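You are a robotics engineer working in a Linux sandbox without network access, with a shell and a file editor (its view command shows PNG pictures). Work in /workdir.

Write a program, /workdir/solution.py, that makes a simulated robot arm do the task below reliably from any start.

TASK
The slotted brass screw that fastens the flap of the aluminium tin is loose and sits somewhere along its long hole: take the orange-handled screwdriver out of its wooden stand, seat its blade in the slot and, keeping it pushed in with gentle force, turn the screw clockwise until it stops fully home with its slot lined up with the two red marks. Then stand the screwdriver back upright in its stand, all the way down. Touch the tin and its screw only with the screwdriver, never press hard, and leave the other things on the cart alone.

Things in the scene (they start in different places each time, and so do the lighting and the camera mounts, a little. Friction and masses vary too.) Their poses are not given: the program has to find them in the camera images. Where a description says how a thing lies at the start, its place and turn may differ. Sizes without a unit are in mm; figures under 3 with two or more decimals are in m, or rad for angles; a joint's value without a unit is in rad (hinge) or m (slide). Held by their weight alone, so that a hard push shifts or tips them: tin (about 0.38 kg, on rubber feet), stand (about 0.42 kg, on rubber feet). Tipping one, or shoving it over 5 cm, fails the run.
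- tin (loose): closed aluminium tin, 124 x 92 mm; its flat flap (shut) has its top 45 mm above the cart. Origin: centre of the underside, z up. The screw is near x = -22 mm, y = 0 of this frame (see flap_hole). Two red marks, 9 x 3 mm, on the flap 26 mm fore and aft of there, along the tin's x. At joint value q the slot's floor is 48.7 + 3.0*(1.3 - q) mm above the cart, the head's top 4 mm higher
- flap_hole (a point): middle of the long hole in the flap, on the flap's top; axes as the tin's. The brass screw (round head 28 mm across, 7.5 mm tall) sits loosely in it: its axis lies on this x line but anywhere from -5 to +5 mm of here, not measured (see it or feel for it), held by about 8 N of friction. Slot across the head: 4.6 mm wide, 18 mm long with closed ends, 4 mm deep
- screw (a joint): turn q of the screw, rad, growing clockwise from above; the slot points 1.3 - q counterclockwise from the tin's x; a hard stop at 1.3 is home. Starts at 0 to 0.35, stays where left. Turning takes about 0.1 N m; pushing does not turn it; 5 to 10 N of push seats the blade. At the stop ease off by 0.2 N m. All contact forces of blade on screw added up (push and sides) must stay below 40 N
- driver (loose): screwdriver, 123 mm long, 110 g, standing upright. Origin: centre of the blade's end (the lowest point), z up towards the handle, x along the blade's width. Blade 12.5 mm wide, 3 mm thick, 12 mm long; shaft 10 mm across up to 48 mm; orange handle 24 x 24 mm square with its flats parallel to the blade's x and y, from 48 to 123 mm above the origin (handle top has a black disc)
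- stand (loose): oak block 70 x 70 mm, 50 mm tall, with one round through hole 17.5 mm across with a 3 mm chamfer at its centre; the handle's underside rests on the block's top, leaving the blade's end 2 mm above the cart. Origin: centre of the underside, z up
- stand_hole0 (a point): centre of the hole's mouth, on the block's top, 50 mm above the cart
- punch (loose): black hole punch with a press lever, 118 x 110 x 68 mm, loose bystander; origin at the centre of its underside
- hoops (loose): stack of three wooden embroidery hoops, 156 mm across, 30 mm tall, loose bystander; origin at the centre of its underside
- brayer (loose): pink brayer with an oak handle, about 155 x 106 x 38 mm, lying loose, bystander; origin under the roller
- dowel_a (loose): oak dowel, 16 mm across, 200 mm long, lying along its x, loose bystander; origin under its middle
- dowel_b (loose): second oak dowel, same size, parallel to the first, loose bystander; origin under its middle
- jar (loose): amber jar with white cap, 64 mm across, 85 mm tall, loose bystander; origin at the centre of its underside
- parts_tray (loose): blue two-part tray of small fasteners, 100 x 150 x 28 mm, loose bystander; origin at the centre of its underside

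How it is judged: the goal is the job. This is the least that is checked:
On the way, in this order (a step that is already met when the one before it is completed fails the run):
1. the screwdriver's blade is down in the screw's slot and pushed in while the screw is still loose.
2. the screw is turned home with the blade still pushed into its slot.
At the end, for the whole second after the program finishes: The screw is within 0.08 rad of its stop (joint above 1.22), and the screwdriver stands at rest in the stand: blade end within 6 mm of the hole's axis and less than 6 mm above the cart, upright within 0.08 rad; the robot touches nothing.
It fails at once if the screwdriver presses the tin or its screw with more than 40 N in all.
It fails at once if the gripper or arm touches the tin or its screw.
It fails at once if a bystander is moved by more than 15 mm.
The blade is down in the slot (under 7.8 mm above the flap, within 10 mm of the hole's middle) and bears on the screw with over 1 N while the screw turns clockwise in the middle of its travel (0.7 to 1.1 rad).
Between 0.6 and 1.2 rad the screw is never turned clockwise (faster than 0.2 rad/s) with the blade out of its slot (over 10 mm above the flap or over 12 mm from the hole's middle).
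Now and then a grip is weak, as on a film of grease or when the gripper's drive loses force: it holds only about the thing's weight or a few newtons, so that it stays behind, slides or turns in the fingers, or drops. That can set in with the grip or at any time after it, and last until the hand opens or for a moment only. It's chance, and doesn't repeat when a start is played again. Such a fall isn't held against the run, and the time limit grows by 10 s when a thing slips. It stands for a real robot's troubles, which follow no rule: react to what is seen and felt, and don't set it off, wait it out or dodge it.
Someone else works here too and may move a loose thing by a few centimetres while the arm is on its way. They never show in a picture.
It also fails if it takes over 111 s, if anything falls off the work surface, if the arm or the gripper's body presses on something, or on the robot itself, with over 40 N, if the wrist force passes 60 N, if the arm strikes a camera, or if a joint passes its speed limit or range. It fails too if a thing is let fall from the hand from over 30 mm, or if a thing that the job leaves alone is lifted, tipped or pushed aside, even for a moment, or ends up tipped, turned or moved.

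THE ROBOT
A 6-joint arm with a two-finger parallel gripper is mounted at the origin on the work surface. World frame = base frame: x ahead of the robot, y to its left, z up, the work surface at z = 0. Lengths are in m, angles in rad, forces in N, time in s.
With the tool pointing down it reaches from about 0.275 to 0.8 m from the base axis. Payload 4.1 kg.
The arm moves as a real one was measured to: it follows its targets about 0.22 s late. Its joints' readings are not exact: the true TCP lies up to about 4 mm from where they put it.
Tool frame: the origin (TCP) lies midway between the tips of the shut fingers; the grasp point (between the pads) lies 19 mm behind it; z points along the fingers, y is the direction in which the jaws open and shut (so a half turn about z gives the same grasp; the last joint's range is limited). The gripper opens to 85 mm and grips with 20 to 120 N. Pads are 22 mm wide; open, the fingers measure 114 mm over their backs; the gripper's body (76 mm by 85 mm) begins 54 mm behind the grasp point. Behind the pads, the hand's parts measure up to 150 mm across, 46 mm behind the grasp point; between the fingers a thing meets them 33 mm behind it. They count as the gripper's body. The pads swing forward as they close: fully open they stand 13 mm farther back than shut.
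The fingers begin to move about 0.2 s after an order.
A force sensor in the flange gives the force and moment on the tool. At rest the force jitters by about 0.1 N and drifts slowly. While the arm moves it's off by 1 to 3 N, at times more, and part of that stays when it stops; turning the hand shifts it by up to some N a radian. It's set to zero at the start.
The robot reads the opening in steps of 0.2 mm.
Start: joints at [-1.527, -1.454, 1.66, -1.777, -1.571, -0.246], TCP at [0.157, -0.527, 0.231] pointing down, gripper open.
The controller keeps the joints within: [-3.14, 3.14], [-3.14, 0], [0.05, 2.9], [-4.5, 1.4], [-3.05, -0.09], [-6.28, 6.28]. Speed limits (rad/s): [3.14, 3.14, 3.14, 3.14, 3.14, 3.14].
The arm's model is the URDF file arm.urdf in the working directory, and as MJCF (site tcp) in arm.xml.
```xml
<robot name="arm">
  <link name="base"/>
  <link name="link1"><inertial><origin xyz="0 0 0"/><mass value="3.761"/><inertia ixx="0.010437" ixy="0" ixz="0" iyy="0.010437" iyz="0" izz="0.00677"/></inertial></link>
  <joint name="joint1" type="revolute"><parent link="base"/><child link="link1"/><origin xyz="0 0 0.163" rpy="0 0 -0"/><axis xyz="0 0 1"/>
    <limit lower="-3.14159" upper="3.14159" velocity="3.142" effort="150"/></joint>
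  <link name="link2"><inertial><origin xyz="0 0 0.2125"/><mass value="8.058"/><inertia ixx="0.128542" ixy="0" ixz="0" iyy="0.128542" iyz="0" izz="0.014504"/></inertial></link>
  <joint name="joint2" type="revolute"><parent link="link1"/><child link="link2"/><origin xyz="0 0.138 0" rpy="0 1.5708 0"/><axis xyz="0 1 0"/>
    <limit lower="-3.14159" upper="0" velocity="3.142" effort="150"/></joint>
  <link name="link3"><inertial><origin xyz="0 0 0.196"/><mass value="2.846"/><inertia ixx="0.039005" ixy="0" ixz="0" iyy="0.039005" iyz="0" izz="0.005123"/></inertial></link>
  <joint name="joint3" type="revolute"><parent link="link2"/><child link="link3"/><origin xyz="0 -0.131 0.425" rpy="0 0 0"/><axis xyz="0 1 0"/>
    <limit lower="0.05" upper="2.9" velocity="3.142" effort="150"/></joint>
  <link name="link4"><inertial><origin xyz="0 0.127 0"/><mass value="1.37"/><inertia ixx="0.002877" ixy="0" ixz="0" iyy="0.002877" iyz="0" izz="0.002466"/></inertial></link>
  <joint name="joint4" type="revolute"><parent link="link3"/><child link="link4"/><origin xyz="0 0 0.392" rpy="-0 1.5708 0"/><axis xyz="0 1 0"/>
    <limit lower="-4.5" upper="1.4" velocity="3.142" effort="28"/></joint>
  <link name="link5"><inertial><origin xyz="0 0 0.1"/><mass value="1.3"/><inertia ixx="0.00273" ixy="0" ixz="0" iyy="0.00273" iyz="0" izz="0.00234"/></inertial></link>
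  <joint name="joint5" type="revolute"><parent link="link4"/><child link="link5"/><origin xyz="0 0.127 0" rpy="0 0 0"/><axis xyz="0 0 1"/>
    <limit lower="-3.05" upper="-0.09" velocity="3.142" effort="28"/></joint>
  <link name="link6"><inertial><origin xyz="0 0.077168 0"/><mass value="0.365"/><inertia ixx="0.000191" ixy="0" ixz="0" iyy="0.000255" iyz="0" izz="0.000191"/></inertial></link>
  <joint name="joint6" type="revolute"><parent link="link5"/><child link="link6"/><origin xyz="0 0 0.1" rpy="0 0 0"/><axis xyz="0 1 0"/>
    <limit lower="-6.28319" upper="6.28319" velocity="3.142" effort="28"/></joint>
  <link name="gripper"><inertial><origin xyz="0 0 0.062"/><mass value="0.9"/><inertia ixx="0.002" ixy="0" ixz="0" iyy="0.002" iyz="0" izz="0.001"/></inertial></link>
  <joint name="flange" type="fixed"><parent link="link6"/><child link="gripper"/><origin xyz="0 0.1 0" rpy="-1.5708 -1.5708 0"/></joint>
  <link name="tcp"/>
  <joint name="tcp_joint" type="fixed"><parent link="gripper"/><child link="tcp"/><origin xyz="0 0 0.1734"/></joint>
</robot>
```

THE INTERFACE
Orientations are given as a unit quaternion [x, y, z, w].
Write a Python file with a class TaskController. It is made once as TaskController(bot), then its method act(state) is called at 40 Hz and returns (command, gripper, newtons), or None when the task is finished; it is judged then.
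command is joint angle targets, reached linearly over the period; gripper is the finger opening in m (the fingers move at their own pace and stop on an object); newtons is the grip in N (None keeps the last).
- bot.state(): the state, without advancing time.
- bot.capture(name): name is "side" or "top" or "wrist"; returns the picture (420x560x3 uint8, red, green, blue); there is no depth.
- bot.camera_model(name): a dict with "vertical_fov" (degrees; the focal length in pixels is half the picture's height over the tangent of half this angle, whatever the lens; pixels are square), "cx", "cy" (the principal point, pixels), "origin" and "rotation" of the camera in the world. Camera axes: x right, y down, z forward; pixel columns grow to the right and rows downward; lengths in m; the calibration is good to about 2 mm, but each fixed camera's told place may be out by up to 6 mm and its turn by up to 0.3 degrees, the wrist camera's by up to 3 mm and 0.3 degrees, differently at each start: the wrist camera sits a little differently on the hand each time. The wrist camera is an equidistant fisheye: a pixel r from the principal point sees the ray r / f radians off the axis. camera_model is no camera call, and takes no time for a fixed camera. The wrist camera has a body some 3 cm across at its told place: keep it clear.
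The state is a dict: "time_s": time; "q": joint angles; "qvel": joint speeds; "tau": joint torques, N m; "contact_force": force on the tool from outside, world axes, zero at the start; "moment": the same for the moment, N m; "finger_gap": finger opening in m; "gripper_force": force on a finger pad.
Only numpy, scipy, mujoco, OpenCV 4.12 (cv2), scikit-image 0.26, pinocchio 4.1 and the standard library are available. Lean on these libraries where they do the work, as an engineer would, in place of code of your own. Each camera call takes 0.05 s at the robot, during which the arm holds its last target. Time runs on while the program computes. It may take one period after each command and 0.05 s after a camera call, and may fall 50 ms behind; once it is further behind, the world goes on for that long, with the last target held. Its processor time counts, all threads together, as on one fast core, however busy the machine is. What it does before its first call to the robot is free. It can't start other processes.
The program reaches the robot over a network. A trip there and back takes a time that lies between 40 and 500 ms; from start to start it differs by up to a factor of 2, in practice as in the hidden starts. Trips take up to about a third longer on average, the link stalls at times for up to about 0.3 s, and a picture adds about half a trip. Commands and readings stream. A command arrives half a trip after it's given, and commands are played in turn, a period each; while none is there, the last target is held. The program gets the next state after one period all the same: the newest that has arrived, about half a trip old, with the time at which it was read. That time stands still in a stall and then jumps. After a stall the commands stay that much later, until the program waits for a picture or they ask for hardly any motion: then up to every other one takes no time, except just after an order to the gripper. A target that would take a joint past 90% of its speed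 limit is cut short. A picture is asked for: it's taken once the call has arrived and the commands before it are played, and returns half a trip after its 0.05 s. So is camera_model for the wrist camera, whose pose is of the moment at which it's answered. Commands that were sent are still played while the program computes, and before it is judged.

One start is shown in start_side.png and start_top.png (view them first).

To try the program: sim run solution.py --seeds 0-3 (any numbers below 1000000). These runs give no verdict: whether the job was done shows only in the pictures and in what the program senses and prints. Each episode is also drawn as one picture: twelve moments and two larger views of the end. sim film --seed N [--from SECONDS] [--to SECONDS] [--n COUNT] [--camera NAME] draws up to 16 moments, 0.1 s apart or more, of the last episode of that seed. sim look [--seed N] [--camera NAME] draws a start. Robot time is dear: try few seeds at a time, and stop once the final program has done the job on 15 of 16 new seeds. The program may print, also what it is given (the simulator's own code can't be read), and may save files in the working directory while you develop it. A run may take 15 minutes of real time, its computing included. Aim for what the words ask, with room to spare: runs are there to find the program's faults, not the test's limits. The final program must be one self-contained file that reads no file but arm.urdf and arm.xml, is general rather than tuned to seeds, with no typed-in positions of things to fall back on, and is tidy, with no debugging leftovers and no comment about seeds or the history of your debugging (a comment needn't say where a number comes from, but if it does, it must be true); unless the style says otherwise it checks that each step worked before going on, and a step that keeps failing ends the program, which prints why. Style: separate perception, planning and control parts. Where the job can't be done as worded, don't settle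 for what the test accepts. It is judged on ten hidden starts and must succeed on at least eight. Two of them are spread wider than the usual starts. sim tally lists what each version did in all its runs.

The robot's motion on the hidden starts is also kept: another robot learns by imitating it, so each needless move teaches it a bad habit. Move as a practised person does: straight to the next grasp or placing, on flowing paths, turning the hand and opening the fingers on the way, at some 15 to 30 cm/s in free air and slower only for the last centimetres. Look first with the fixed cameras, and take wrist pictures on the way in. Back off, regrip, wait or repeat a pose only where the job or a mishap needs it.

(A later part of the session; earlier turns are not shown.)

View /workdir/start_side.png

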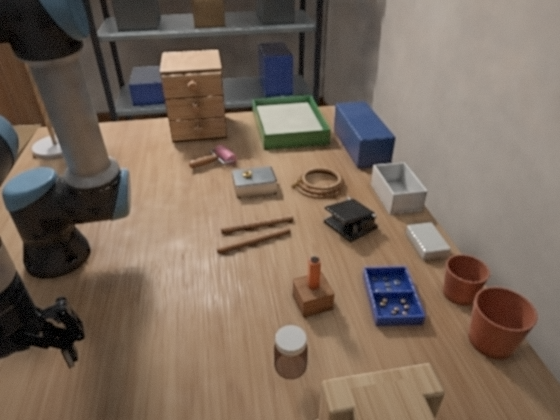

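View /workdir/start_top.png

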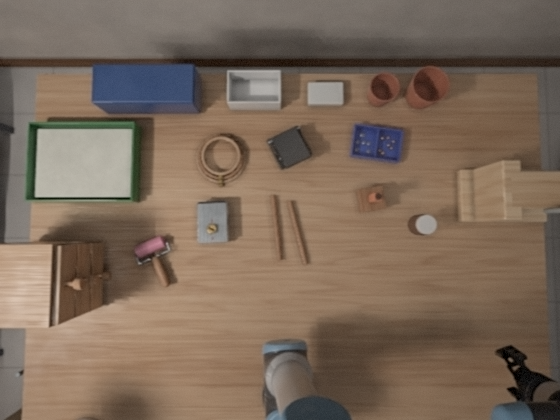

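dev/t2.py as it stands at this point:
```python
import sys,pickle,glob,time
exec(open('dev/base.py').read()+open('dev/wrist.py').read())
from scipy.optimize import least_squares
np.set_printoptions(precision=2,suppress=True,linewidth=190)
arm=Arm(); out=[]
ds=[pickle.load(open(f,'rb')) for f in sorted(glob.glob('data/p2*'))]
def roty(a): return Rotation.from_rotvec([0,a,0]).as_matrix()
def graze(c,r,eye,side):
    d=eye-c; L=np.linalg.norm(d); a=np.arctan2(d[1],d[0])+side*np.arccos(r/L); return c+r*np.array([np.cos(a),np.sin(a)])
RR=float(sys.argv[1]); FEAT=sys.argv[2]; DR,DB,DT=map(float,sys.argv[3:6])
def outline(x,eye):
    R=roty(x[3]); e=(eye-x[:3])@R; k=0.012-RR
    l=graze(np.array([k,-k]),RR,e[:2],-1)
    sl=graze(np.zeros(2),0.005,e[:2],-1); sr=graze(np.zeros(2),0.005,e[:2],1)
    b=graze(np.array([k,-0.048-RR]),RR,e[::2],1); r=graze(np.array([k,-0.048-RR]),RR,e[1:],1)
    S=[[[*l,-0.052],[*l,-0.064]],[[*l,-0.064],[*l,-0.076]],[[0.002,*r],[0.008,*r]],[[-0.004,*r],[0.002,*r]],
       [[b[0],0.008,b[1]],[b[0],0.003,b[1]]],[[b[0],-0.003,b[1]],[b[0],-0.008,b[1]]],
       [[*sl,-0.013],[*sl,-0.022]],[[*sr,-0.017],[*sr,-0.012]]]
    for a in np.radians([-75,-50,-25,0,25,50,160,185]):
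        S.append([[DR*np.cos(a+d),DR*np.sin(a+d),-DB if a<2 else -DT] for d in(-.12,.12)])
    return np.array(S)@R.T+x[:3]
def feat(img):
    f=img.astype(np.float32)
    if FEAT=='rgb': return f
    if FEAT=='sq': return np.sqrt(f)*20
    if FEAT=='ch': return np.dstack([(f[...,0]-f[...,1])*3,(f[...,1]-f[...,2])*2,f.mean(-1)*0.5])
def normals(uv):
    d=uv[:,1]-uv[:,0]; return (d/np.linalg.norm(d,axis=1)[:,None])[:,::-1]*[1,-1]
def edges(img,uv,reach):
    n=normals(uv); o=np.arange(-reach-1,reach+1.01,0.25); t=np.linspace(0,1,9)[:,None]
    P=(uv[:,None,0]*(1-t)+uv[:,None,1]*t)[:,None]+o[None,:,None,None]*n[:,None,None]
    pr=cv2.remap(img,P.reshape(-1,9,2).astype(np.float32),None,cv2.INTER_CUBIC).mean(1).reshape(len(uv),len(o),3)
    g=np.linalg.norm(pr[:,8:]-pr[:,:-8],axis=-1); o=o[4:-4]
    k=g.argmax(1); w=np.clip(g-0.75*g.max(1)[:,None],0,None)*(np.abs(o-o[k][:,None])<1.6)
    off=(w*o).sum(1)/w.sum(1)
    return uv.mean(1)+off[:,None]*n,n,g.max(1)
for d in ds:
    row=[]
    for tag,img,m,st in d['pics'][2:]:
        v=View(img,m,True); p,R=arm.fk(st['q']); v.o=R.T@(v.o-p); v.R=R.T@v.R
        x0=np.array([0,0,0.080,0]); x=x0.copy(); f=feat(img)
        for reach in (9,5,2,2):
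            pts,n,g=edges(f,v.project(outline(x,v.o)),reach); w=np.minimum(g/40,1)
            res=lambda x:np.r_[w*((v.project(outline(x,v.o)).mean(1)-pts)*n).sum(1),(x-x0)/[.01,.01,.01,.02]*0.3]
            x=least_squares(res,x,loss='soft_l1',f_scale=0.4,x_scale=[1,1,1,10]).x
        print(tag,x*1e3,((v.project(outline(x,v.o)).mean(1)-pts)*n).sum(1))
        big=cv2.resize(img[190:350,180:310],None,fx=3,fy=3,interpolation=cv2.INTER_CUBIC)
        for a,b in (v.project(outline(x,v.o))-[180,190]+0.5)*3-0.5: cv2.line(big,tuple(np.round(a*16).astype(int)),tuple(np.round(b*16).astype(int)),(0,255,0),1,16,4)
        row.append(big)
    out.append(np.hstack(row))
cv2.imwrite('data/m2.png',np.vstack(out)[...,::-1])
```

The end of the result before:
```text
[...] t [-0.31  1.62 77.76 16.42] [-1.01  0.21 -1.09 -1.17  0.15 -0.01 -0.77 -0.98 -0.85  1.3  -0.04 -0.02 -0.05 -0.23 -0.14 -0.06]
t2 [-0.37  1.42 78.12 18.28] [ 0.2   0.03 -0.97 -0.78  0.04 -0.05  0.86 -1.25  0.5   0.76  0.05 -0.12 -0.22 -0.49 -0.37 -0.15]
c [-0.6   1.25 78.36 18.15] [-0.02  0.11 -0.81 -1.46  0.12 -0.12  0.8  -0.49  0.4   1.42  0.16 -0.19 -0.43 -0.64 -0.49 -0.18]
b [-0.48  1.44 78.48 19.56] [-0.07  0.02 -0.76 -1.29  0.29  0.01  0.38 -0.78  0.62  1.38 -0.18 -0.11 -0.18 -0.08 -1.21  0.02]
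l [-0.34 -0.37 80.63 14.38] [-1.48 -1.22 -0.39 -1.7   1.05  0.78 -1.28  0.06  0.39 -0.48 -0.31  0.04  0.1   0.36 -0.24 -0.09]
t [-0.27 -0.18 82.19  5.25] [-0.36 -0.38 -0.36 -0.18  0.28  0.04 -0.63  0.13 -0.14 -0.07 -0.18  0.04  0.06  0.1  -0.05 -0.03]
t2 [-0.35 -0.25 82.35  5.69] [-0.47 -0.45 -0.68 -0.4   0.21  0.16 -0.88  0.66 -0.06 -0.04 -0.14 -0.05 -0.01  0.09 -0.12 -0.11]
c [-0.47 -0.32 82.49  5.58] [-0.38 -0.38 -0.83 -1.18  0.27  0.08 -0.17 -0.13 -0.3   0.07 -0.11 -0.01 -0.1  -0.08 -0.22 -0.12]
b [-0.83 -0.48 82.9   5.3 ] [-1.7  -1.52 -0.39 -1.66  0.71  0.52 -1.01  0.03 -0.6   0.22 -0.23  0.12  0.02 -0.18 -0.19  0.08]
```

```bash
cd /workdir; sed -i 's/k=0.012-RR/k=0.0116-RR/; s/-0.048-RR/-0.0484-RR/g' dev/t2.py; python3 - <<'E'
s=open('/workdir/dev/t2.py').read()
s=s.replace("big=cv2.resize(img[190:350,180:310],None,fx=3,fy=3","big=cv2.resize(img[190:240,230:280],None,fx=7,fy=7")
s=s.replace("for a,b in (v.project(outline(x,v.o))-[180,190]+0.5)*3-0.5","B=np.array([[.00625,-.0015,-.006],[.00625,-.0015,0],[.00625,.0015,0],[.00625,.0015,-.006]])@roty(x[3]).T+x[:3]\n        for a,b in (v.project(np.vstack([outline(x,v.o),np.stack([B[:-1],B[1:]],1)]))-[230,190]+0.5)*7-0.5")
open('/workdir/dev/t2.py','w').write(s)
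E
python3 dev/t2.py 0.0025 ch 0.0097 0.122 0.124
```

View /workdir/data/m2.png

```text
l [ 1.2   1.45 79.97 26.23] [ 0.34 -0.12  0.12 -0.56  0.08 -0.04 -0.73 -0.01  0.11  0.28  0.07 -0.22 -0.05  0.07  0.07 -0.17]
t [ 1.    1.46 80.06 26.14] [-0.2  -0.34 -0.09 -0.84  0.15  0.13 -1.69  0.38 -0.    0.06 -0.06 -0.14 -0.05  0.16 -0.01 -0.19]
t2 [ 0.99  1.5  79.98 25.53] [-0.45 -0.2  -0.05 -0.82  0.09  0.23 -0.16  0.3  -0.03  0.02 -0.03 -0.17  0.01  0.2   0.01 -0.14]
c [ 0.92  1.43 80.15 26.12] [-0.58 -0.2  -0.15 -0.81  0.2   0.11 -0.21 -0.11 -0.02  0.08 -0.01 -0.21 -0.08  0.11 -0.07 -0.19]
b [ 1.21  1.46 80.02 26.7 ] [ 0.4  -0.03  0.14 -0.55  0.11 -0.13 -0.69 -0.04  0.17  0.68 -0.01 -0.32 -0.03  0.15  0.04 -0.13]
l [ 1.06  0.61 81.09 21.99] [ 0.38  0.11 -0.07 -0.35 -0.   -0.25  0.65 -0.35  0.4   0.84 -0.   -0.19 -0.24  0.06 -0.2  -0.02]
t [ 0.8   0.77 81.15 20.28] [-0.    0.04 -0.74 -1.11  0.14 -0.05 -0.65 -0.44  0.14  0.29  0.02 -0.1  -0.2  -0.09 -0.13 -0.11]
t2 [ 0.8   0.67 81.36 21.72] [-0.07 -0.04 -0.62 -1.    0.07  0.08 -0.54 -0.91 -0.    0.34  0.03 -0.12 -0.26 -0.27 -0.25 -0.19]
c [ 0.66  0.78 81.08 18.69] [-0.6   0.23  0.06 -1.33  0.21 -0.11  0.46 -0.55 -0.24  0.35 -0.03 -0.14 -0.09 -0.09 -0.1  -0.11]
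b [ 1.05  0.64 81.07 21.83] [ 0.35  0.14 -0.28 -0.57  0.04 -0.18 -0.39 -0.23  0.27  0.77  0.07 -0.16 -0.29 -0.04 -0.17 -0.04]
l [ 1.25  1.66 76.37 26.5 ] [ 0.05  0.25 -0.34 -0.8   0.12 -0.15  0.01 -0.77  0.94  1.32 -0.06 -0.05 -0.12 -0.21 -0.89  0.13]
t [ 1.26  1.73 76.11 24.97] [-0.75  0.44 -0.43 -0.58  0.12 -0.03 -1.08 -0.79 -0.72  1.34 -0.   -0.03 -0.04 -0.17 -0.09 -0.04]
t2 [ 1.23  1.56 76.34 26.31] [ 0.33  0.24 -0.33 -0.26 -0.   -0.1   0.45 -1.11  0.68  0.88  0.11 -0.12 -0.2  -0.41 -0.28 -0.07]
c [ 1.01  1.4  76.51 25.77] [ 0.15  0.3  -0.24 -0.91  0.07 -0.17  0.38 -0.41  0.6   1.53  0.24 -0.16 -0.4  -0.56 -0.38 -0.08]
b [ 1.2   1.58 76.57 27.46] [ 0.03  0.19 -0.2  -0.71  0.19 -0.13  0.02 -0.75  0.87  1.34 -0.11 -0.1  -0.17 -0.03 -1.08  0.14]
l [ 1.39 -0.1  78.79 23.07] [-1.28 -0.9   0.04 -1.33  0.96  0.61 -1.47  0.05  0.26 -0.53 -0.33  0.07  0.26  0.64 -0.07 -0.04]
t [ 1.35  0.02 80.35 13.29] [-0.17 -0.07  0.07  0.11  0.21 -0.05 -1.04  0.21 -0.07 -0.03 -0.17  0.05  0.13  0.25  0.1   0.04]
t2 [ 1.25 -0.03 80.51 13.43] [-0.33 -0.1  -0.24  0.01  0.15  0.11 -0.88  1.66 -0.03 -0.02 -0.14 -0.04  0.09  0.29  0.05 -0.02]
c [ 1.05 -0.18 80.82 13.75] [-0.3  -0.12 -0.42 -0.9   0.27  0.07 -0.5   0.17 -0.24  0.13 -0.11 -0.02 -0.08  0.03 -0.12 -0.08]
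b [ 0.71 -0.24 81.14 13.01] [-1.52 -1.17  0.04 -1.26  0.7   0.5  -1.23  0.46 -0.66  0.17 -0.26  0.14  0.15  0.08 -0.04  0.12]
```

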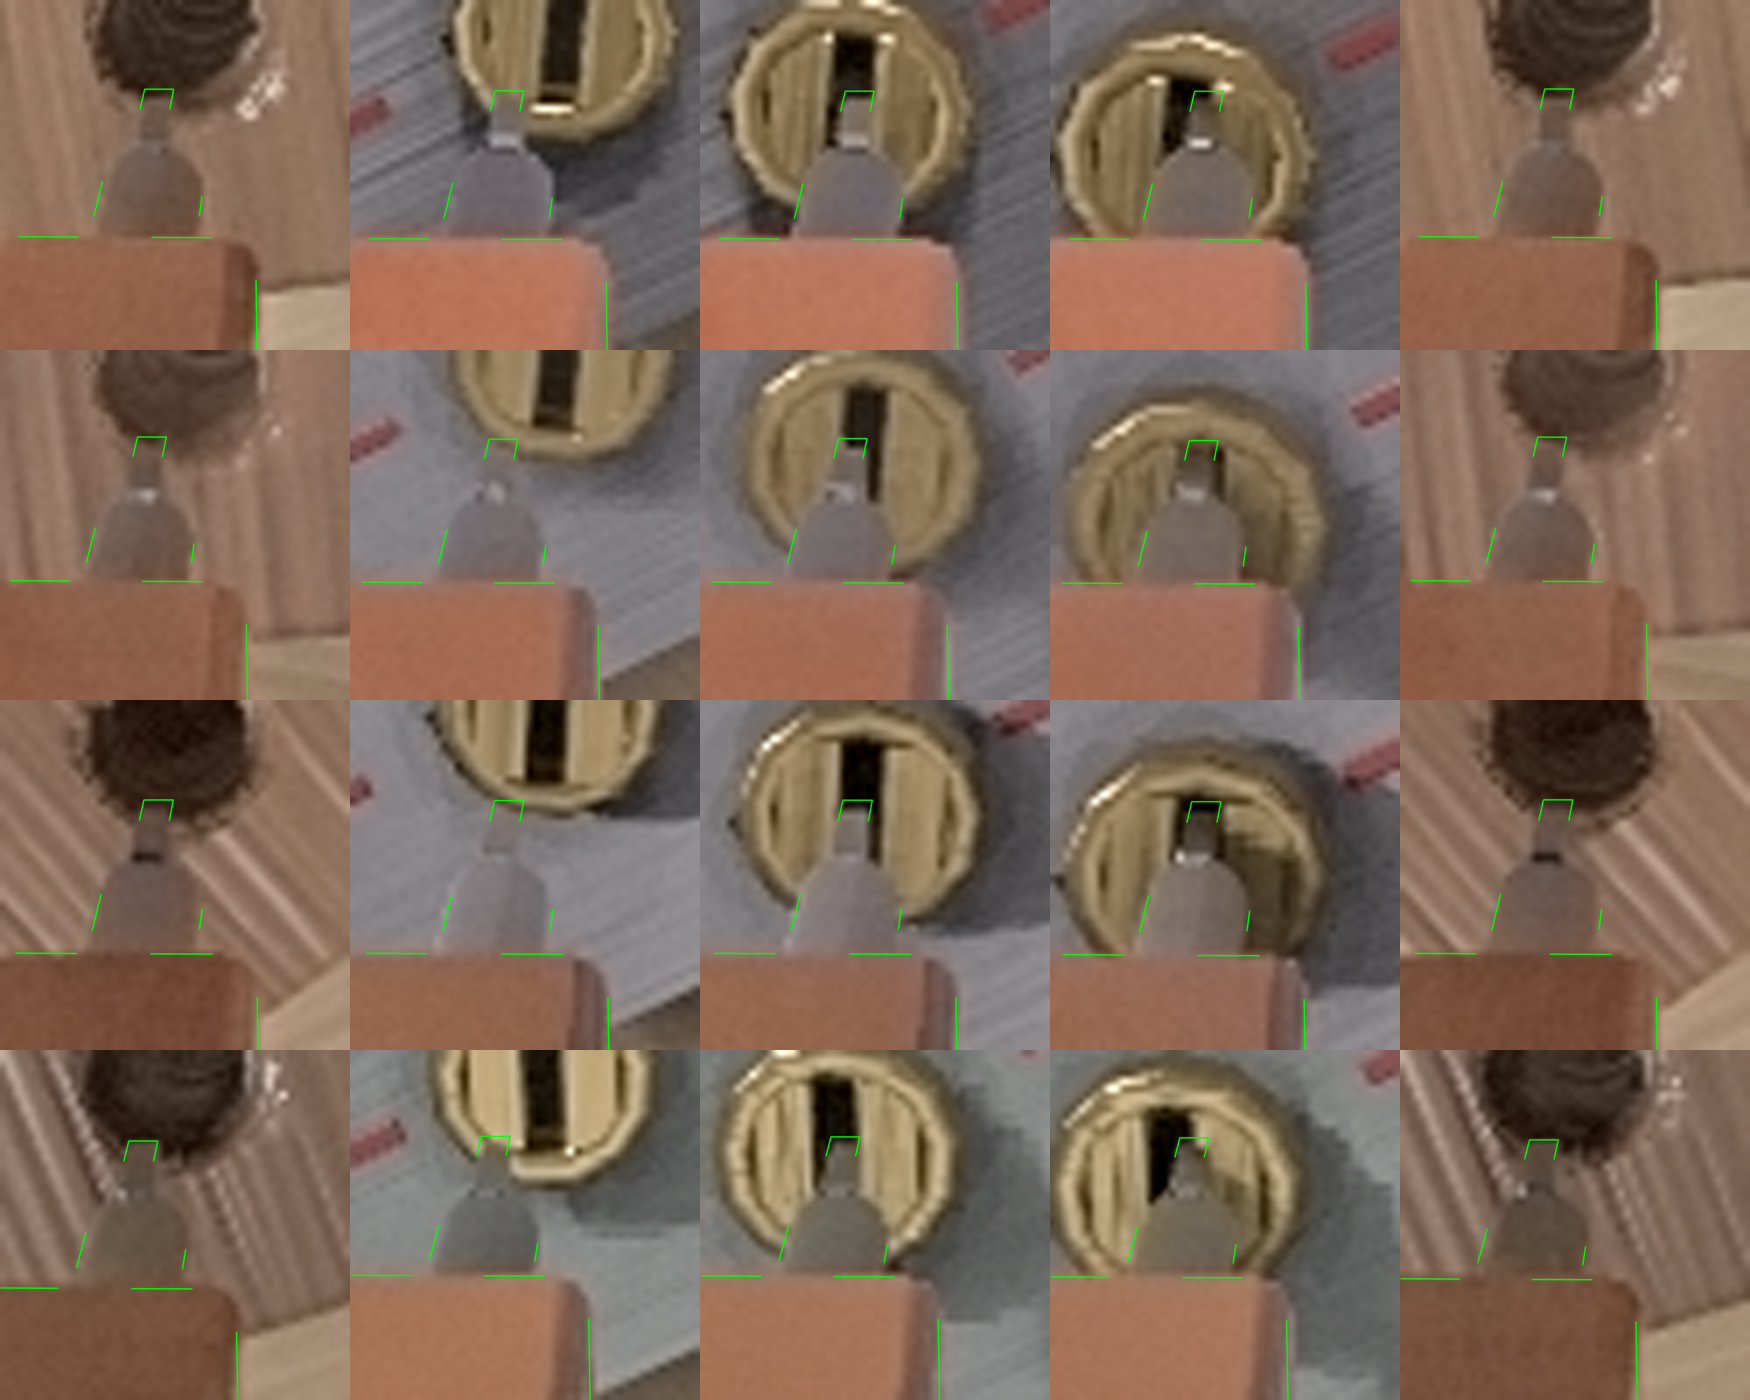

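```bash
cd /workdir; cat > dev/t3.py <<'E'
import sys,pickle,glob,time
src=open('dev/t2.py').read()
exec(open('dev/base.py').read()+open('dev/wrist.py').read()+src[src.index('def normals'):src.index('for d in ds:')])
from scipy.optimize import least_squares
np.set_printoptions(precision=2,suppress=True,linewidth=190)
arm=Arm(); out=[]; xs=[]
pics=[(d['wrist'],d['wrist_m'],d['state']) for d in (pickle.load(open(f,'rb')) for f in sorted(glob.glob('data/p0*')))]
pics+=[pickle.load(open(f,'rb'))['pics'][0][1:] for f in sorted(glob.glob('data/p[12]*'))]
def model():
    S=[]
    for s in(-1,1):
        y=s*0.0427; z=-0.013
        S+=[[[0.009,y,z],[0.0,y,z]],[[0,y,z],[-0.009,y,z]],[[0.011,y+s*0.001,z],[0.011,y+s*0.006,z]],[[-0.011,y,z-0.003],[-0.011,y,z-0.015]],[[-0.011,y,z-0.015],[-0.011,y,z-0.027]]]
    return np.array(S)
M=model()
for img,m,st in pics:
    v=View(img,m,True); p,R=arm.fk(st['q']); v.o=R.T@(v.o-p); v.R=R.T@v.R
    x=np.zeros(3); f=np.log(img.astype(np.float32)+20)*60
    for reach in (10,5,2):
        pts,n,g=edges(f,v.project(M-x),reach); w=np.minimum(g/60,1)
        res=lambda x:w*((v.project(M-x).mean(1)-pts)*n).sum(1)
        x=least_squares(res,x,loss='soft_l1',f_scale=0.4).x
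    print(x*1e3,res(x)/w,g.min().round()); xs.append(x)
    big=cv2.resize(img[245:345,90:390],None,fx=3,fy=3,interpolation=cv2.INTER_CUBIC)
    for a,b in (v.project(M-x)-[90,245]+0.5)*3-0.5: cv2.line(big,tuple(np.round(a*16).astype(int)),tuple(np.round(b*16).astype(int)),(0,255,0),1,16,4)
    out.append(big)
print(np.mean(xs[:14],0)*1e3,np.std(xs[:14],0)*1e3)
cv2.imwrite('data/m2.png',np.vstack([np.hstack(out[i:i+2]) for i in range(14,22,2)])[...,::-1])
E
python3 dev/t3.py
```

View /workdir/data/m2.png

```text
[2.94 0.95 2.62] [-0.49 -0.39 -1.02  1.51  1.66  0.52  0.41  0.6  -0.8  -0.97] 59.0
[ 3.21 -1.99  3.15] [-0.43 -0.44 -1.52  1.45  1.42  0.57  0.43  0.54 -1.02 -1.18] 77.0
[ 0.89 -1.59  4.46] [-0.75 -0.43 -0.92  1.71  1.64 -1.94  1.74  0.74  0.03 -0.1 ] 29.0
[ 0.68 -1.17 -0.16] [-0.51 -0.33 -1.87  0.87  0.87  0.81  0.45  1.37 -0.42 -0.4 ] 26.0
[ 4.06 -1.46  1.47] [-0.46 -0.46 -0.68  1.84  1.89  0.43  0.33  0.97 -0.7  -0.6 ] 56.0
[-0.29 -1.8   0.68] [-0.71 -0.29 -0.61  1.74  1.82  0.39  0.39  0.93 -0.71 -0.66] 59.0
[ 1.66 -2.06  4.26] [-0.6  -0.34 -1.27  1.7   1.78  0.41  0.52  0.61 -0.89 -0.99] 85.0
[ 2.48 -0.03  2.7 ] [-0.85 -0.3  -0.6   1.84  1.92  0.3   0.42  0.72 -0.59 -0.55] 87.0
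[ 1.83 -0.28  2.87] [-0.72 -0.3  -0.99  1.61  1.64  0.55  0.35  0.59 -0.82 -0.81] 68.0
[ 1.96 -2.22  2.46] [-0.55 -0.39 -0.75  1.77  1.79  0.37  0.3   0.66 -1.   -1.05] 41.0
[ 4.33 -1.92  1.09] [-0.64 -0.35 -0.64  1.83  1.88  0.43  0.38  0.74 -0.93 -0.6 ] 62.0
[3.57 0.85 0.88] [-0.78 -0.3  -0.86  1.59  1.6   0.49  0.29  0.46 -0.83 -0.82] 49.0
[ 0.65 -0.8   4.01] [-0.84 -0.27 -0.84  1.69  1.68  0.59  0.45  0.68 -0.96 -0.96] 53.0
[ 1.81 -2.56  3.11] [-0.59 -0.35 -0.59  1.72  1.74  0.45  0.34  0.95 -0.77 -0.63] 61.0
[ 4.35 -1.43  0.86] [-0.52 -0.41 -0.66  1.77  1.81  0.32  0.44  0.9  -0.61 -0.62] 56.0
[ 1.77 -1.18  2.89] [-0.59 -0.34 -0.86  1.64  1.57  0.55  0.34  0.64 -0.72 -0.9 ] 78.0
[2.32 1.07 1.41] [-0.23 -0.18 -1.32  0.3   0.3   0.25  0.15  2.34 -0.27 -0.24] 30.0
[ 3.32 -1.94  2.3 ] [-0.42 -0.38 -1.98  1.02  0.87  0.45  0.41  1.28 -0.99 -1.05] 42.0
[ 0.13 -0.65 -3.  ] [-0.1  -0.04 -1.64  0.11  0.09  0.34  0.38  1.51 -2.32 -2.39] 9.0
[ 0.42 -1.05 -1.64] [-0.15  0.12 -2.69  0.04  0.02  0.37  0.2   2.59 -0.21 -0.17] 10.0
[ 2.05 -1.92  3.49] [-0.41 -0.46 -1.32  1.42  1.48  0.73  0.56  0.55 -0.88 -0.84] 53.0
[ 1.18 -0.2   1.51] [-0.32 -0.07  0.46  0.18  0.35  0.17  0.15  2.75 -0.26 -0.17] 15.0
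[ 2.13 -1.15  2.4 ] [1.33 1.09 1.37]
```

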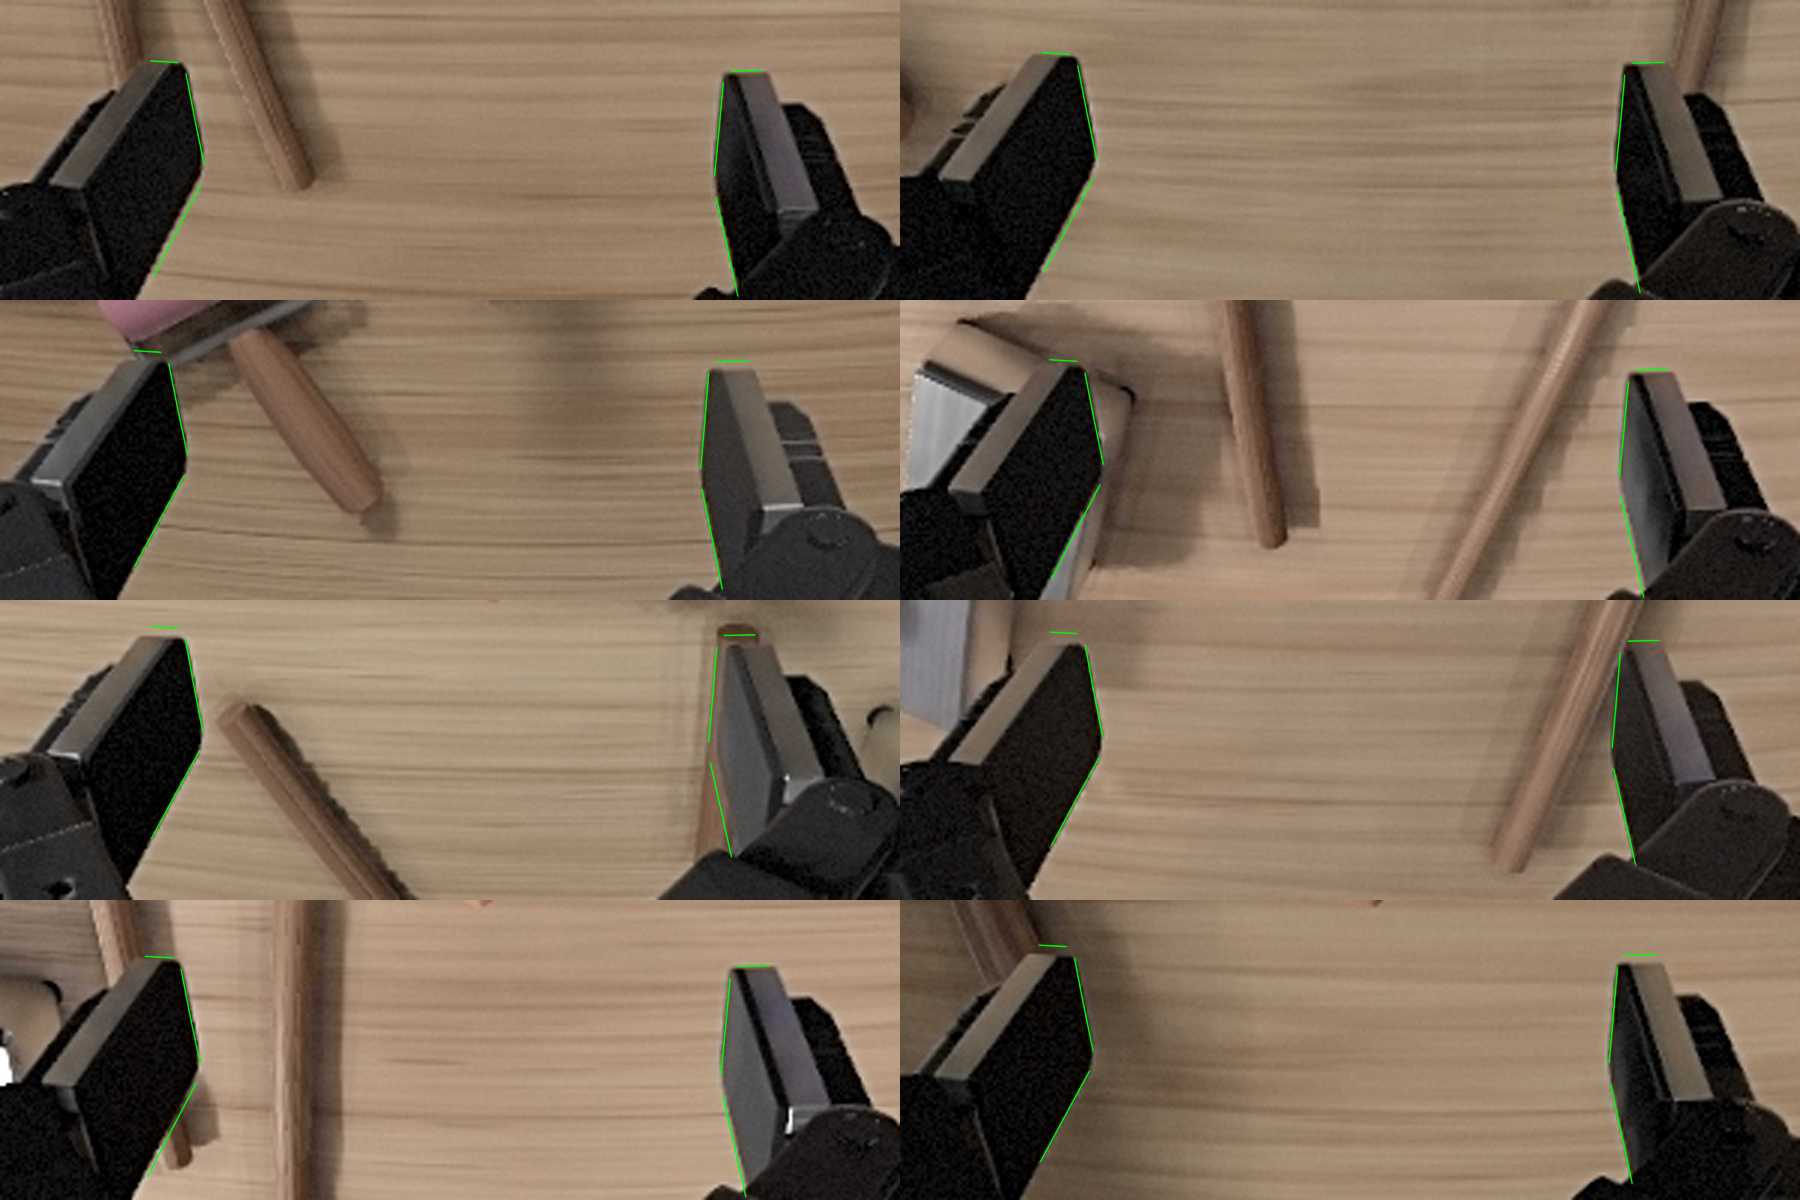

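```bash
cd /workdir; cat > dev/t4.py <<'E'
import sys,pickle,glob,time
src=open('dev/t2.py').read()
exec(open('dev/base.py').read()+open('dev/wrist.py').read()+src[src.index('def normals'):src.index('for d in ds:')])
from scipy.optimize import least_squares
np.set_printoptions(precision=2,suppress=True,linewidth=190)
arm=Arm()
def model(xr,xf,z,yy):
    S=[]
    for s in(-1,1):
        y=s*yy
        S+=[[[0.008,y,z],[0.0,y,z]],[[0,y,z],[-0.008,y,z]],[[xf,y+s*0.002,z],[xf,y+s*0.006,z]],[[xr,y,z-0.003],[xr,y,z-0.015]],[[xr,y,z-0.015],[xr,y,z-0.027]]]
    return np.array(S)
def fit(img,m,st,M):
    v=View(img,m,True); p,R=arm.fk(st['q']); v.o=R.T@(v.o-p); v.R=R.T@v.R
    x=np.zeros(3); f=img.astype(np.float32)
    for reach in (10,5,2):
        pts,n,g=edges(f,v.project(M-x),reach); w=np.minimum(g/60,1)
        res=lambda x:w*((v.project(M-x).mean(1)-pts)*n).sum(1)
        x=least_squares(res,x,loss='soft_l1',f_scale=0.4).x
    return x,res(x)/w
pics=[(d['wrist'],d['wrist_m'],d['state']) for d in (pickle.load(open(f,'rb')) for f in sorted(glob.glob('data/p0*')))]
for xr in (-0.011,-0.010,-0.009,-0.008):
    r=[fit(*p,model(xr,0.011,-0.013,0.0427)) for p in pics]
    print(xr,np.mean([a for a,b in r],0)*1e3,np.std([a for a,b in r],0)*1e3,np.median([b for a,b in r],0))
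M=model(-0.009,0.011,-0.013,0.0427)
def slot(v,c):
    P=patch(c,0.056,0.012,0.0002); l=v.sample(P).astype(np.float32).mean(-1); d=np.linalg.norm(P-c,axis=-1)<0.0105
    w=np.clip(np.median(l[d])*0.55-l,0,15)*d; return (P*w[...,None]).sum((0,1))/w.sum()
for f in sorted(glob.glob('data/p1*')):
    d=pickle.load(open(f,'rb')); x=np.median([fit(*p[1:],M)[0] for p in d['pics']],0); o=[]
    for k in (0,1):
        c=[]
        for tag,img,m,st in d['pics']:
            v=View(img,m,True); p,R=arm.fk(st['q']); v.o=v.o+k*R@x
            c.append(find_handle(v,p)[0] if tag[0]=='d' else slot(v,find_slot(v,p)[0]))
        o+=[(c[2]-c[1])[:2]*1e3,(c[4]-c[3])[:2]*1e3]
    print(x*1e3,*o)
E
python3 dev/t4.py
```

```text
-0.011 [ 2.13 -1.12  2.03] [1.4  1.08 1.31] [-0.55 -0.34 -0.9   1.63  1.64  0.48  0.4   0.74 -0.78 -0.72]
-0.01 [ 2.46 -1.09  1.93] [1.28 1.08 1.3 ] [-0.48 -0.27 -0.67  0.69  0.7   0.36  0.28  0.49 -0.43 -0.46]
-0.009 [ 2.95 -1.08  1.56] [1.25 1.07 1.27] [-0.18  0.04 -0.22  0.09  0.03  0.21  0.07 -0.01 -0.17 -0.16]
-0.008 [ 3.47 -1.08  1.09] [1.24 1.08 1.28] [ 0.22  0.47  0.18 -0.39 -0.53  0.01 -0.13 -0.43  0.06  0.1 ]
[ 5.13 -1.31  0.02] [ 1.75 -2.75] [-2.09  4.98] [-0.75  0.75] [-0.29 -2.29]
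[ 2.62 -1.08  1.95] [ 0.75 -1.25] [-1.48  2.15] [-1.    0.75] [ 1.48 -1.78]
[4.14 1.06 0.97] [-0.25 -2.75] [-0.92  5.14] [-1.    0.75] [ 1.73 -0.85]
[ 4.44 -1.96  1.66] [ 1.75 -2.51] [-1.04  4.77] [-1.    0.74] [ 0.97 -2.56]
```

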